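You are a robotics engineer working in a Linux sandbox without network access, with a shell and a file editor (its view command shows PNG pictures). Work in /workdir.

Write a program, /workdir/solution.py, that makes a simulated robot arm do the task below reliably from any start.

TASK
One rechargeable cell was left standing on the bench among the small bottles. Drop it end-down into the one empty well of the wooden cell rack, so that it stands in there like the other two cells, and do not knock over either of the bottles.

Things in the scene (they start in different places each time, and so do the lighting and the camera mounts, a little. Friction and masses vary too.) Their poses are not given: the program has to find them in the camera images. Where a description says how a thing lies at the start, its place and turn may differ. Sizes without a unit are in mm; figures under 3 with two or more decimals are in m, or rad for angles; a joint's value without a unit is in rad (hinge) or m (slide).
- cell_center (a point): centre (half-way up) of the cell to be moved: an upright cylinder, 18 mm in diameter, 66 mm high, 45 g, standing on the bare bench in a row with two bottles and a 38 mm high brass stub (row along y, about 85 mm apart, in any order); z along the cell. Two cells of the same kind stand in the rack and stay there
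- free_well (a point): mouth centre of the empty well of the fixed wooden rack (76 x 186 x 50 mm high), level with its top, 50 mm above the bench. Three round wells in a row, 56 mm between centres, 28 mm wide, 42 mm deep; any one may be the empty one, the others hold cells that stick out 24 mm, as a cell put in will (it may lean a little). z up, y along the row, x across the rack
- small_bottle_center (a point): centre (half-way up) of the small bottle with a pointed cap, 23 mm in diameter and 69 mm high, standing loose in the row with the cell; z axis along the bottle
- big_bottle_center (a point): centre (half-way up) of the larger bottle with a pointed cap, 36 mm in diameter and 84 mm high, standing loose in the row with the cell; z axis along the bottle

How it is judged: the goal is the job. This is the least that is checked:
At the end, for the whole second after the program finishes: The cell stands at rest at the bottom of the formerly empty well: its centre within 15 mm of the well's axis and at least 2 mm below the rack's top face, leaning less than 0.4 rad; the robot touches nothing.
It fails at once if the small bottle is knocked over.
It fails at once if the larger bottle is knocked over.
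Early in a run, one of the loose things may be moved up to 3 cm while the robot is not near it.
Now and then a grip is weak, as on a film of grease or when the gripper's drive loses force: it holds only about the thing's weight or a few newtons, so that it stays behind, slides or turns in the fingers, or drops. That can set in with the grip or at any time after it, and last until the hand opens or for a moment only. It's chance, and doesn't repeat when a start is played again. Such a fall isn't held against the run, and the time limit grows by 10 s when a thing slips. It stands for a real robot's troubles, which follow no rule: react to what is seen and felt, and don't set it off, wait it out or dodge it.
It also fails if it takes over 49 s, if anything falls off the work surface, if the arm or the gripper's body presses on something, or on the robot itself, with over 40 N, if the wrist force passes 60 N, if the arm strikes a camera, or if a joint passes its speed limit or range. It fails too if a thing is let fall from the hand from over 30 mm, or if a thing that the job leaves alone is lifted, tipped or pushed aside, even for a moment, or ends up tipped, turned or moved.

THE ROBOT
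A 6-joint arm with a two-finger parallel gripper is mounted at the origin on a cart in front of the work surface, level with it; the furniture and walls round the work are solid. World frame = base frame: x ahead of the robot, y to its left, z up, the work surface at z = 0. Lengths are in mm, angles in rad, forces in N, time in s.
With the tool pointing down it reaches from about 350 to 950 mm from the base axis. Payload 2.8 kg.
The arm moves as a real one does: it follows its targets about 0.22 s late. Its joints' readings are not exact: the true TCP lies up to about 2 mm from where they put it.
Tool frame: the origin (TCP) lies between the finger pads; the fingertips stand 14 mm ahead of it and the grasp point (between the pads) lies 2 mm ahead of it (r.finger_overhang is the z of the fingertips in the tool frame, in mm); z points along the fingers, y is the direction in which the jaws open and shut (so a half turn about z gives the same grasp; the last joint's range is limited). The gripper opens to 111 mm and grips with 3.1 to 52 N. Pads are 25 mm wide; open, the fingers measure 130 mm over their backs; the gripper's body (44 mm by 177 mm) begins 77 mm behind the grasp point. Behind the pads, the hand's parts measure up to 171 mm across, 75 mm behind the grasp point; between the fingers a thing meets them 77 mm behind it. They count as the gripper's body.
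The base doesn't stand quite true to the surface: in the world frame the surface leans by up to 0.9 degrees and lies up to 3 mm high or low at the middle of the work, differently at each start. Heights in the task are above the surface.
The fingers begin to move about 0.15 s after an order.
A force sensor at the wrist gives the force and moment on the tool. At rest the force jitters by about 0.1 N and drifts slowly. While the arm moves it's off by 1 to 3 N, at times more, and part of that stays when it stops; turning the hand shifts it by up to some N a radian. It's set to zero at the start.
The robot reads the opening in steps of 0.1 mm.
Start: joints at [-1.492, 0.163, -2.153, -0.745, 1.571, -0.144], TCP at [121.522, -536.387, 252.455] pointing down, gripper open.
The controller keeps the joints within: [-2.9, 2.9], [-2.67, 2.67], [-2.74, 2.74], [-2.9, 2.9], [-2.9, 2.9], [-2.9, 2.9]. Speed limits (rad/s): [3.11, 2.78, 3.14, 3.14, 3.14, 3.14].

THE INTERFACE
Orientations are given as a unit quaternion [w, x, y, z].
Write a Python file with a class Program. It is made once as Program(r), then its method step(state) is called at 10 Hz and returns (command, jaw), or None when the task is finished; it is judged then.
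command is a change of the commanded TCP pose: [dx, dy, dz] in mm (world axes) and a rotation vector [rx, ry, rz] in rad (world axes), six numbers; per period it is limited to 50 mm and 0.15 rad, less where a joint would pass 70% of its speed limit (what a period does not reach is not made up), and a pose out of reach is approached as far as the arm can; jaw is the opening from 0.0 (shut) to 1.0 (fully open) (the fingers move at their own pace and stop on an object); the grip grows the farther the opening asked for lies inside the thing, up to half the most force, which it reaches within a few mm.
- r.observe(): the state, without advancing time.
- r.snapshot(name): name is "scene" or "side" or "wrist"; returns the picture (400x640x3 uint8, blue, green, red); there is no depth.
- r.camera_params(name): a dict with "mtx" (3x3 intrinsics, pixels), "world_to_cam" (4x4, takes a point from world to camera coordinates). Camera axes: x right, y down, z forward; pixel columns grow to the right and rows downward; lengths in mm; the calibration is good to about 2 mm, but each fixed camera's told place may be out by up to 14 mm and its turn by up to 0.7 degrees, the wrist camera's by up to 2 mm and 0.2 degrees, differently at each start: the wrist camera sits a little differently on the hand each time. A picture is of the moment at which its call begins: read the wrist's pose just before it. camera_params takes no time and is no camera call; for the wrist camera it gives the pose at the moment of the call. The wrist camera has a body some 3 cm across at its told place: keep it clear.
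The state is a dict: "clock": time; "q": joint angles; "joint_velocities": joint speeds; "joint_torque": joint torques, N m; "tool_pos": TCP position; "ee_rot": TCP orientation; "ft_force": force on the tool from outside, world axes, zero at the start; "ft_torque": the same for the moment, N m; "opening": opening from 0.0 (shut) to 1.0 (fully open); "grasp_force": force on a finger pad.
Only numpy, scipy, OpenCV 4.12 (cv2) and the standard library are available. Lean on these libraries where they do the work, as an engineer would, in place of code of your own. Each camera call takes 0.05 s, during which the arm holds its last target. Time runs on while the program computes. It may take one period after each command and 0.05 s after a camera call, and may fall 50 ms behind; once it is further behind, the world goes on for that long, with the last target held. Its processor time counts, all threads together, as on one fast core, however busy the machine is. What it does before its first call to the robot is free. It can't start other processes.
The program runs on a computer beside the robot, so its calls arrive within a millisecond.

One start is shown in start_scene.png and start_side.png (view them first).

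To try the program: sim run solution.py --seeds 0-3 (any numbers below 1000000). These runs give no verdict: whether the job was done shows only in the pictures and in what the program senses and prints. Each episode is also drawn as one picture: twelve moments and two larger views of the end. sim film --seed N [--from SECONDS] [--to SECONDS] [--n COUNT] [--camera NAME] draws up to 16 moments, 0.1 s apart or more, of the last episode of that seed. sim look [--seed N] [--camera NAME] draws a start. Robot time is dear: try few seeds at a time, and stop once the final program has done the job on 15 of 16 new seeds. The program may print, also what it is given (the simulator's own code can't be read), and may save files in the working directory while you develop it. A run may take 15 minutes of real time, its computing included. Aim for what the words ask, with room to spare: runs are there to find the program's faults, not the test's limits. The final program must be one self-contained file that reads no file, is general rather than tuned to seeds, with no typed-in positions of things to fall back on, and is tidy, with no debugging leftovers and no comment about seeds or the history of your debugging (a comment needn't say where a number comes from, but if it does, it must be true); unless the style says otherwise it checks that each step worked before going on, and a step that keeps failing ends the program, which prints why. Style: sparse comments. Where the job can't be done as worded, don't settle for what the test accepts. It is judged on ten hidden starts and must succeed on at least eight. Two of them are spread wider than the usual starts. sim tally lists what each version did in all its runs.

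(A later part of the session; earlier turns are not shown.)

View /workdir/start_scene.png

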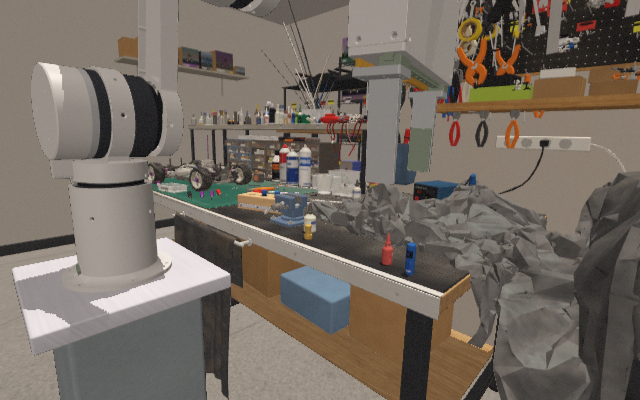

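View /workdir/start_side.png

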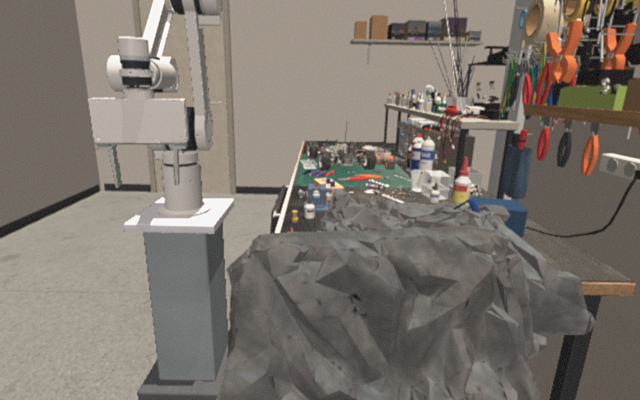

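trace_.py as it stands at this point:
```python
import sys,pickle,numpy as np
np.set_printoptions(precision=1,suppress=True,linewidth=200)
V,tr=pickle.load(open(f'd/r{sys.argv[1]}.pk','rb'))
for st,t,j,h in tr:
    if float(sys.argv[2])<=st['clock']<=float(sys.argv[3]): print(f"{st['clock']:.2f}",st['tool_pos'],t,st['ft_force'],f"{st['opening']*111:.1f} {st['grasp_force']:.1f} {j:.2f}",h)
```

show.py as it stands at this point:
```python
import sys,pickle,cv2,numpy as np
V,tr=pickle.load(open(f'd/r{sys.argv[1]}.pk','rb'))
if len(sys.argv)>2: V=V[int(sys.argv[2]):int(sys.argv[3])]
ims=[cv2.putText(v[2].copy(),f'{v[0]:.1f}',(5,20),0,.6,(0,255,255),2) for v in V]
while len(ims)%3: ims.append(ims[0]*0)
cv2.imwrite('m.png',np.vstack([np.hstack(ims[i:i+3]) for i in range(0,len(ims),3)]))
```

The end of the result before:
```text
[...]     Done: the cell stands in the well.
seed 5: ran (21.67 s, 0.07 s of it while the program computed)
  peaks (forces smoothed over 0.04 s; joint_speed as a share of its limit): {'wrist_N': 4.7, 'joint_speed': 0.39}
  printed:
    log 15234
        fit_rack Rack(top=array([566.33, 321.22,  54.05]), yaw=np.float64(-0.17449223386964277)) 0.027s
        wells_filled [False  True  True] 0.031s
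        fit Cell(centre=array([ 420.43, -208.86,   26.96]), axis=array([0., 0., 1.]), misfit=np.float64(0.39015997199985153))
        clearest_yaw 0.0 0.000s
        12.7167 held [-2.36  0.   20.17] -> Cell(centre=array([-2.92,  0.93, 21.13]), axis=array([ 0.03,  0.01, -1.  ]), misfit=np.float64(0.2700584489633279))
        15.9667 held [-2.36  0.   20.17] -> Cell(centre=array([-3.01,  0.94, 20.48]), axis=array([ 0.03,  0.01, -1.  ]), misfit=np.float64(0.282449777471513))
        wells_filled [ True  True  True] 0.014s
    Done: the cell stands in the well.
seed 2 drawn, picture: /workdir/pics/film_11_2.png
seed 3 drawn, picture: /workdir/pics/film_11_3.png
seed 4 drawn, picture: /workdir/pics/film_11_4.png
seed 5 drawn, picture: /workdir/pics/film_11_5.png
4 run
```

```bash
cd /workdir; python3 trace_.py 15234 10 21; python3 show.py 51209;  python3 trace_.py 51411 11.5 14
```

View /workdir/m.png

```text
10.02 [ 402.  -237.5  136.4] [ 401.7 -238.   135. ] [-0.8 -2.3  0.1] 77.7 0.0 0.70 False
10.12 [ 402.2 -237.8  136.6] [ 406.6 -230.4  128.8] [-0.5 -1.9 -0.2] 77.7 0.0 0.36 False
10.27 [ 402.1 -238.1  136.3] [ 415.6 -216.4  117.2] [-0.9 -2.  -0.7] 77.7 0.0 0.36 False
10.37 [ 403.2 -238.5  135.1] [ 420.4 -208.9  111. ] [-2.  -2.8  0.6] 75.0 0.0 0.36 False
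10.47 [ 408.5 -233.3  130.2] [ 420.4 -208.9  111. ] [-0.7 -1.1 -0.1] 64.3 0.0 0.36 False
10.57 [ 414.7 -223.4  120.9] [ 420.4 -208.9  111. ] [-1.4 -1.8  0.3] 52.2 0.0 0.36 False
10.67 [ 418.4 -215.8  113.7] [ 420.4 -208.9  111. ] [-0.6 -0.7 -0.8] 42.1 0.0 0.36 False
10.77 [ 420.7 -212.6  112.1] [ 420.4 -208.9  111. ] [-0.3 -1.5 -0.3] 40.2 0.0 0.36 False
10.87 [ 421.5 -211.4  112.6] [ 420.4 -208.9  111. ] [-1.  -2.   0.1] 40.0 0.0 0.36 False
10.97 [ 421.1 -210.4  112.3] [ 420.3 -208.6  103. ] [-0.9 -1.9  0.3] 40.0 0.0 0.36 False
11.12 [ 421.  -209.9  112.3] [ 420.2 -208.4   95. ] [-0.6 -2.1  0.2] 40.0 0.0 0.36 False
11.22 [ 421.7 -210.2  111.6] [ 420.  -208.1   87. ] [-0.5 -2.5  0.2] 40.0 0.0 0.36 False
11.32 [ 421.5 -209.9  105.5] [ 419.7 -207.9   79. ] [-0.7 -1.3 -0. ] 40.0 0.0 0.36 False
11.42 [ 420.5 -209.    96.3] [ 419.7 -207.9   71. ] [-1.1 -1.5  0.4] 40.0 0.0 0.36 False
11.52 [ 419.9 -208.5   87.5] [ 419.8 -208.    63. ] [-0.6 -1.6 -0.2] 40.0 0.0 0.36 False
11.62 [ 419.7 -208.3   79.6] [ 420.  -208.1   55. ] [-0.3 -1.3  1. ] 40.0 0.0 0.36 False
11.72 [ 419.6 -208.2   71.7] [ 420.1 -208.2   49.9] [-1.6 -2.9  0.7] 40.0 0.0 0.36 False
11.82 [ 419.1 -207.8   63.4] [ 420.4 -208.4   46.8] [-2.  -2.5  0.8] 40.0 0.0 0.36 False
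11.92 [ 418.  -207.    55.5] [ 420.9 -208.8   46. ] [-0.5 -2.8  0.6] 40.0 0.0 0.36 False
12.02 [ 417.2 -206.4   49.7] [ 421.5 -209.3   46. ] [-0.8 -2.4  0.4] 40.0 0.0 0.36 False
12.12 [ 417.5 -206.6   46.8] [ 422.1 -209.8   46. ] [ 0.1 -2.1  0.2] 40.0 0.0 0.36 False
12.22 [ 419.4 -208.    46.6] [ 422.3 -209.9   46. ] [-0.1 -1.8  0.9] 40.0 0.0 0.36 False
12.32 [ 421.  -209.2   47.1] [ 422.3 -209.9   46. ] [-1.8 -1.7  0.1] 40.0 0.0 0.00 False
12.42 [ 422.  -209.9   47.4] [ 422.3 -209.9   46. ] [-0.6 -2.1  0.3] 40.0 0.0 0.00 False
12.52 [ 422.5 -210.3   47.4] [ 422.3 -209.9   46. ] [-1.1 -2.1 -0.3] 37.3 0.0 0.00 False
12.62 [ 422.7 -210.4   47.2] [ 422.3 -209.9   46. ] [-0.9 -2.2  0.1] 26.6 0.0 0.00 False
12.72 [ 422.7 -210.4   47.1] [ 422.3 -209.9   54.8] [-1.3 -1.8  2.2] 17.4 25.8 0.00 True
12.87 [ 422.8 -210.5   47.1] [ 422.3 -209.9   76.8] [-1.6 -1.5  2.2] 17.4 25.8 0.00 True
12.97 [ 422.2 -210.    47.1] [ 422.3 -209.9  105.5] [-0.6 -3.2  2.2] 17.4 25.8 0.00 True
13.07 [ 420.8 -209.1   53.2] [ 422.3 -209.9  134.1] [-0.9 -2.4 -1.9] 17.4 25.8 0.00 True
13.17 [ 421.6 -209.6   72.1] [ 422.3 -209.9  156.2] [-1.8 -0.3 -3.6] 17.4 25.8 0.00 True
13.27 [ 421.7 -209.7   98.1] [ 422.3 -209.9  165. ] [-2.9 -0.6 -3.1] 17.4 25.8 0.00 True
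13.37 [ 423.3 -210.9  126.4] [ 423.5 -205.7  165. ] [-1.5 -0.7  0.1] 17.4 25.8 0.00 True
13.47 [ 424.4 -211.6  149.2] [ 426.9 -193.6  165. ] [-1.5 -1.9  1.7] 17.4 25.8 0.00 True
13.57 [ 424.6 -210.3  161. ] [ 432.3 -174.7  165. ] [-2.2 -2.4  2.1] 17.4 25.8 0.00 True
13.67 [ 425.2 -204.1  163.3] [ 439.3 -149.9  165. ] [-2.  -3.2 -1. ] 17.4 25.8 0.00 True
13.77 [ 429.3 -192.9  163.8] [ 447.7 -120.2  165. ] [-1.2 -3.  -0.5] 17.4 25.8 0.00 True
13.87 [ 436.4 -176.2  165.4] [457.1 -86.5 165. ] [-2.2 -3.5  0.6] 17.4 25.8 0.00 True
13.97 [ 443.5 -152.6  165.7] [467.5 -50.  165. ] [-0.2 -2.8  0.4] 17.4 25.8 0.00 True
14.07 [ 451.9 -124.   165.8] [478.3 -11.4 165. ] [-1.9 -2.6 -2.1] 17.4 25.8 0.00 True
14.17 [459.4 -90.7 165.5] [489.5  28.1 165. ] [-3.5 -1.5  1.3] 17.4 25.8 0.00 True
14.27 [468.2 -54.7 166.5] [500.6  67.6 165. ] [-1.  -1.8 -1.8] 17.4 25.8 0.00 True
14.37 [479.6 -17.4 167.7] [511.5 106.1 165. ] [-0.2 -3.  -1.2] 17.4 25.8 0.00 True
14.47 [490.6  21.3 167.6] [521.8 142.7 165. ] [-0.1 -2.1 -1. ] 17.4 25.8 0.00 True
14.57 [501.5  60.2 167.4] [531.3 176.3 165. ] [ 0.5 -2.6  0.2] 17.4 25.8 0.00 True
14.67 [512.   98.4 167.3] [539.7 206.  165. ] [-1.2 -1.2 -0. ] 17.4 25.8 0.00 True
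14.77 [522.  134.8 167.2] [546.7 230.8 165. ] [-0.5 -0.3 -0.5] 17.4 25.8 0.00 True
14.87 [531.  168.5 167.1] [552.  249.7 165. ] [-0.6 -2.5 -0.1] 17.4 25.8 0.00 True
14.97 [538.9 198.6 166.8] [555.4 261.8 165. ] [ 0.3 -1.  -0.3] 17.4 25.8 0.00 True
15.07 [545.4 223.8 166.5] [556.6 266.1 165. ] [-0.7  0.7 -0.6] 17.4 25.8 0.00 True
15.17 [550.2 243.4 166.2] [557.2 266.  156.2] [-1.7 -1.1 -0.2] 17.4 25.8 0.00 True
15.27 [553.4 256.1 165.8] [558.4 265.7 140. ] [-2.1 -1.1 -1. ] 17.4 25.8 0.00 True
15.37 [555.2 261.9 163.4] [559.  265.6 131.2] [-0.3 -1.2  0.5] 17.4 25.8 0.00 True
15.47 [556.1 263.7 154.8] [559.  265.6 131.2] [-2.2 -0.9 -0.2] 17.4 25.8 0.00 True
15.57 [558.  264.4 143.1] [559.  265.6 131.2] [-1.2 -1.5 -2.1] 17.4 25.8 0.00 True
15.67 [558.5 264.6 133.7] [559.  265.6 131.2] [-0.7 -2.9 -1.5] 17.4 25.8 0.00 True
15.77 [559.4 264.9 131.7] [559.  265.6 131.2] [-1.1 -1.9 -0.9] 17.4 25.8 0.00 True
15.87 [560.4 265.  132.7] [559.  265.6 131.2] [-0.8 -1.9 -0.2] 17.4 25.8 0.00 True
15.97 [560.7 265.1 133. ] [559.  265.8 128.4] [-1.4 -1.9 -0.4] 17.4 25.8 0.00 True
16.12 [560.8 265.3 133.2] [558.9 265.9 125.6] [-1.3 -1.8 -0.3] 17.4 25.8 0.00 True
16.22 [560.3 265.8 133.1] [559.  265.9 122.8] [-0.9 -2.  -0.5] 17.4 25.8 0.00 True
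16.32 [559.9 265.9 131.1] [559.1 265.9 120. ] [-0.8 -2.  -0.2] 17.4 25.8 0.00 True
16.42 [559.4 265.7 127.4] [559.3 265.9 117.2] [-0.7 -2.5  0. ] 17.4 25.8 0.00 True
16.52 [559.1 265.6 123.7] [559.6 266.  114.4] [-0.8 -2.  -0.1] 17.4 25.8 0.00 True
16.62 [559.1 265.6 120.7] [559.9 266.1 111.6] [-0.9 -1.5 -0.7] 17.4 25.8 0.00 True
16.72 [559.3 265.7 118.1] [560.2 266.1 108.8] [-1.  -1.5 -0.3] 17.4 25.8 0.00 True
16.82 [559.6 265.8 115.3] [560.4 266.2 106. ] [-1.9 -2.   0.5] 17.4 25.8 0.00 True
16.92 [559.8 265.9 112.5] [560.6 266.2 103.2] [-0.9 -2.2 -0.3] 17.4 25.8 0.00 True
17.02 [560.  265.9 109.6] [560.7 266.2 100.4] [-0.9 -1.3  0.6] 17.4 25.8 0.00 True
17.12 [560.1 266.  106.8] [560.8 266.2  97.6] [-0.8 -2.2 -0.3] 17.4 25.8 0.00 True
17.22 [560.3 266.  104. ] [560.9 266.2  94.8] [-0.1 -1.6 -0.8] 17.4 25.8 0.00 True
17.32 [560.5 266.1 101.3] [560.9 266.1  92. ] [-1.6 -1.9  0.6] 17.4 25.8 0.00 True
17.42 [560.7 266.2  98.5] [560.9 266.1  89.2] [-1.4 -1.7  0.1] 17.4 25.8 0.00 True
17.52 [560.8 266.2  95.8] [560.9 266.1  86.4] [-0.6 -2.  -0.1] 17.4 25.8 0.00 True
17.62 [561.  266.3  93.1] [560.8 266.   83.6] [-1.7 -1.7 -0.4] 17.4 25.8 0.00 True
17.72 [561.1 266.3  90.4] [560.7 265.9  80.8] [-0.7 -1.9 -0.9] 17.4 25.8 0.00 True
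17.82 [560.6 266.1  87.2] [560.7 265.9  78. ] [-1.7 -1.6 -1. ] 17.4 25.8 0.00 True
17.92 [560.4 266.1  84.4] [560.8 265.9  75.2] [-0.2 -2.2 -0.7] 17.4 25.8 0.00 True
18.02 [560.4 266.1  81.7] [560.8 265.9  72.4] [-0.4 -1.6  0.1] 17.4 25.8 0.00 True
18.12 [560.4 266.1  78.9] [560.8 265.8  72. ] [-0.7 -1.8 -0.2] 17.4 25.8 0.00 True
18.22 [560.4 266.1  76. ] [560.9 265.8  72. ] [-2.  -2.4 -0.1] 17.4 25.8 0.00 True
18.32 [560.2 266.   73.6] [561.  265.8  72. ] [-1.6 -1.4 -0.3] 17.4 25.8 0.00 True
18.42 [560.1 266.   72.6] [561.1 265.8  72. ] [-0.9 -1.6 -0.1] 17.4 25.8 0.00 True
18.52 [560.3 266.   72.6] [561.1 265.8  72. ] [-0.8 -1.8 -0.4] 17.4 25.8 0.26 False
18.62 [560.3 266.   72.7] [561.1 265.8  72. ] [-0.9 -1.5 -0.2] 17.4 25.8 0.26 False
18.72 [560.3 266.   72.7] [561.1 265.8  72. ] [-1.1 -1.5  0.3] 20.2 0.0 0.26 False
18.82 [560.3 266.   72.7] [561.1 265.8  72. ] [-0.9 -1.6 -0. ] 27.6 0.0 0.26 False
18.92 [560.3 266.1  72.7] [561.1 265.8  72. ] [-1.1 -1.5  0.2] 28.8 0.0 0.26 False
19.02 [560.6 265.5  72.7] [561.1 265.8  81.9] [-1.  -1.3  0.1] 28.9 0.0 0.26 False
19.12 [560.7 265.2  72.5] [561.1 265.8 103.5] [-1.2 -1.9 -0.3] 29.1 0.0 0.26 False
19.22 [560.6 265.2  72.9] [561.1 265.8 125.2] [-0.2 -1.5  0.4] 29.1 0.0 0.26 False
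19.32 [558.4 264.4  78.6] [561.1 265.8 135. ] [-1.  -2.5 -1.4] 29.1 0.0 0.26 False
19.42 [558.2 264.4  96.2] [553.1 278.4 138.8] [-1.2 -2.8  1. ] 29.1 0.0 1.00 False
19.52 [559.4 264.8 116. ] [535.5 306.1 147. ] [-0.7 -1.5 -1.1] 29.1 0.0 1.00 False
19.62 [559.2 265.9 129. ] [517.9 333.8 155.3] [ 0.1 -1.1  0.5] 31.7 0.0 1.00 False
19.72 [551.2 278.4 136. ] [509.8 346.4 159. ] [-1.1 -0.7 -0.7] 42.4 0.0 1.00 False
19.82 [537.6 301.1 143.4] [509.8 346.4 159. ] [ 0.4 -0.2 -0.2] 54.4 0.0 1.00 False
19.92 [523.7 322.4 150.3] [509.8 346.4 159. ] [-0.2 -1.7 -0.5] 66.7 0.0 1.00 False
20.02 [515.7 335.8 155.3] [509.8 346.4 159. ] [-1.1 -1.9  0.9] 79.0 0.0 1.00 False
20.12 [512.3 341.5 157.4] [509.8 346.4 159. ] [-1.6 -2.   0.5] 91.4 0.0 1.00 False
20.22 [510.9 343.6 157.9] [509.8 346.4 159. ] [-0.9 -1.7  0. ] 103.6 0.0 1.00 False
20.32 [510.4 344.5 158.2] [509.8 346.4 159. ] [-1.  -1.9  0. ] 110.1 0.0 1.00 False
11.52 [ 455.  -151.9  114.1] [ 456.  -148.5  113.4] [ 0.5 -0.2 -0.6] 40.0 0.0 0.36 False
11.62 [ 455.6 -150.6  114.2] [ 456.  -148.5  113.4] [ 0.3  0.5 -0.6] 40.0 0.0 0.36 False
11.72 [ 455.9 -149.6  114.2] [ 456.  -148.5  113.4] [0.5 0.1 0.2] 40.0 0.0 0.36 False
11.82 [ 456.1 -149.1  114.1] [ 456.  -148.4  105.4] [ 0.6 -0.2  0.4] 40.0 0.0 0.36 False
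11.97 [ 456.2 -148.8  114.1] [ 455.9 -148.4   97.4] [0.4 0.3 0.5] 40.0 0.0 0.36 False
12.07 [ 457.3 -149.4  113.1] [ 455.7 -148.2   89.4] [0.7 0.1 0.3] 40.0 0.0 0.36 False
12.17 [ 458.2 -149.8  107.8] [ 455.2 -147.9   81.4] [ 0.9  1.1 -1.2] 40.0 0.0 0.36 False
12.27 [ 458.5 -149.9   99.5] [ 454.7 -147.6   73.4] [ 1.1 -1.2  0.2] 40.0 0.0 0.36 False
12.37 [ 458.9 -150.1   91.4] [ 454.2 -147.3   65.4] [-0.4  1.  -0.2] 40.0 0.0 0.36 False
12.47 [ 458.8 -150.    83.5] [ 453.6 -147.    57.4] [-0.1 -1.1 -0. ] 40.0 0.0 0.36 False
12.57 [ 458.1 -149.7   75.4] [ 453.2 -146.8   52.3] [ 0.6  0.1 -0.6] 40.0 0.0 0.36 False
12.67 [ 457.6 -149.3   67.3] [ 452.9 -146.6   49.2] [ 0.4 -0.3  0.6] 40.0 0.0 0.36 False
12.77 [ 456.2 -148.6   59.5] [ 452.8 -146.6   48.4] [0.7 0.4 0.3] 40.0 0.0 0.36 False
12.87 [ 454.4 -147.8   53.7] [ 453.2 -146.7   48.4] [-0.2  1.4  0.5] 40.0 0.0 0.36 False
12.97 [ 453.5 -147.4   50.7] [ 453.7 -146.9   48.4] [ 0.4 -0.1 -0.1] 40.0 0.0 0.36 False
13.07 [ 453.5 -147.3   49.8] [ 454.2 -147.1   48.4] [ 0.4  0.2 -0.5] 40.0 0.0 0.36 False
13.17 [ 453.6 -147.4   49.8] [ 454.2 -147.1   48.4] [0.2 0.  0.2] 40.0 0.0 0.00 False
13.27 [ 453.6 -147.3   49.7] [ 454.2 -147.1   48.4] [ 0.2  0.4 -0.1] 40.0 0.0 0.00 False
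13.37 [ 453.5 -147.2   49.4] [ 454.2 -147.1   48.4] [ 0.2  0.  -0.1] 37.3 0.0 0.00 False
13.47 [ 453.4 -147.2   49.1] [ 454.2 -147.1   48.4] [-0.1 -0.1  0. ] 26.6 0.0 0.00 False
13.57 [ 453.3 -147.2   49. ] [ 454.2 -147.1   57. ] [-0.2  0.1  3.1] 17.4 25.8 0.00 True
13.72 [ 453.3 -147.1   49. ] [ 454.2 -147.1   78.6] [ 0.2 -0.   3.9] 17.4 25.8 0.00 True
13.82 [ 452.7 -146.8   49. ] [ 454.2 -147.1  106.7] [ 0.9 -0.8  1.2] 17.4 25.8 0.00 True
13.92 [ 451.3 -146.1   55. ] [ 454.2 -147.1  134.8] [ 0.6  0.5 -1.2] 17.4 25.8 0.00 True
```

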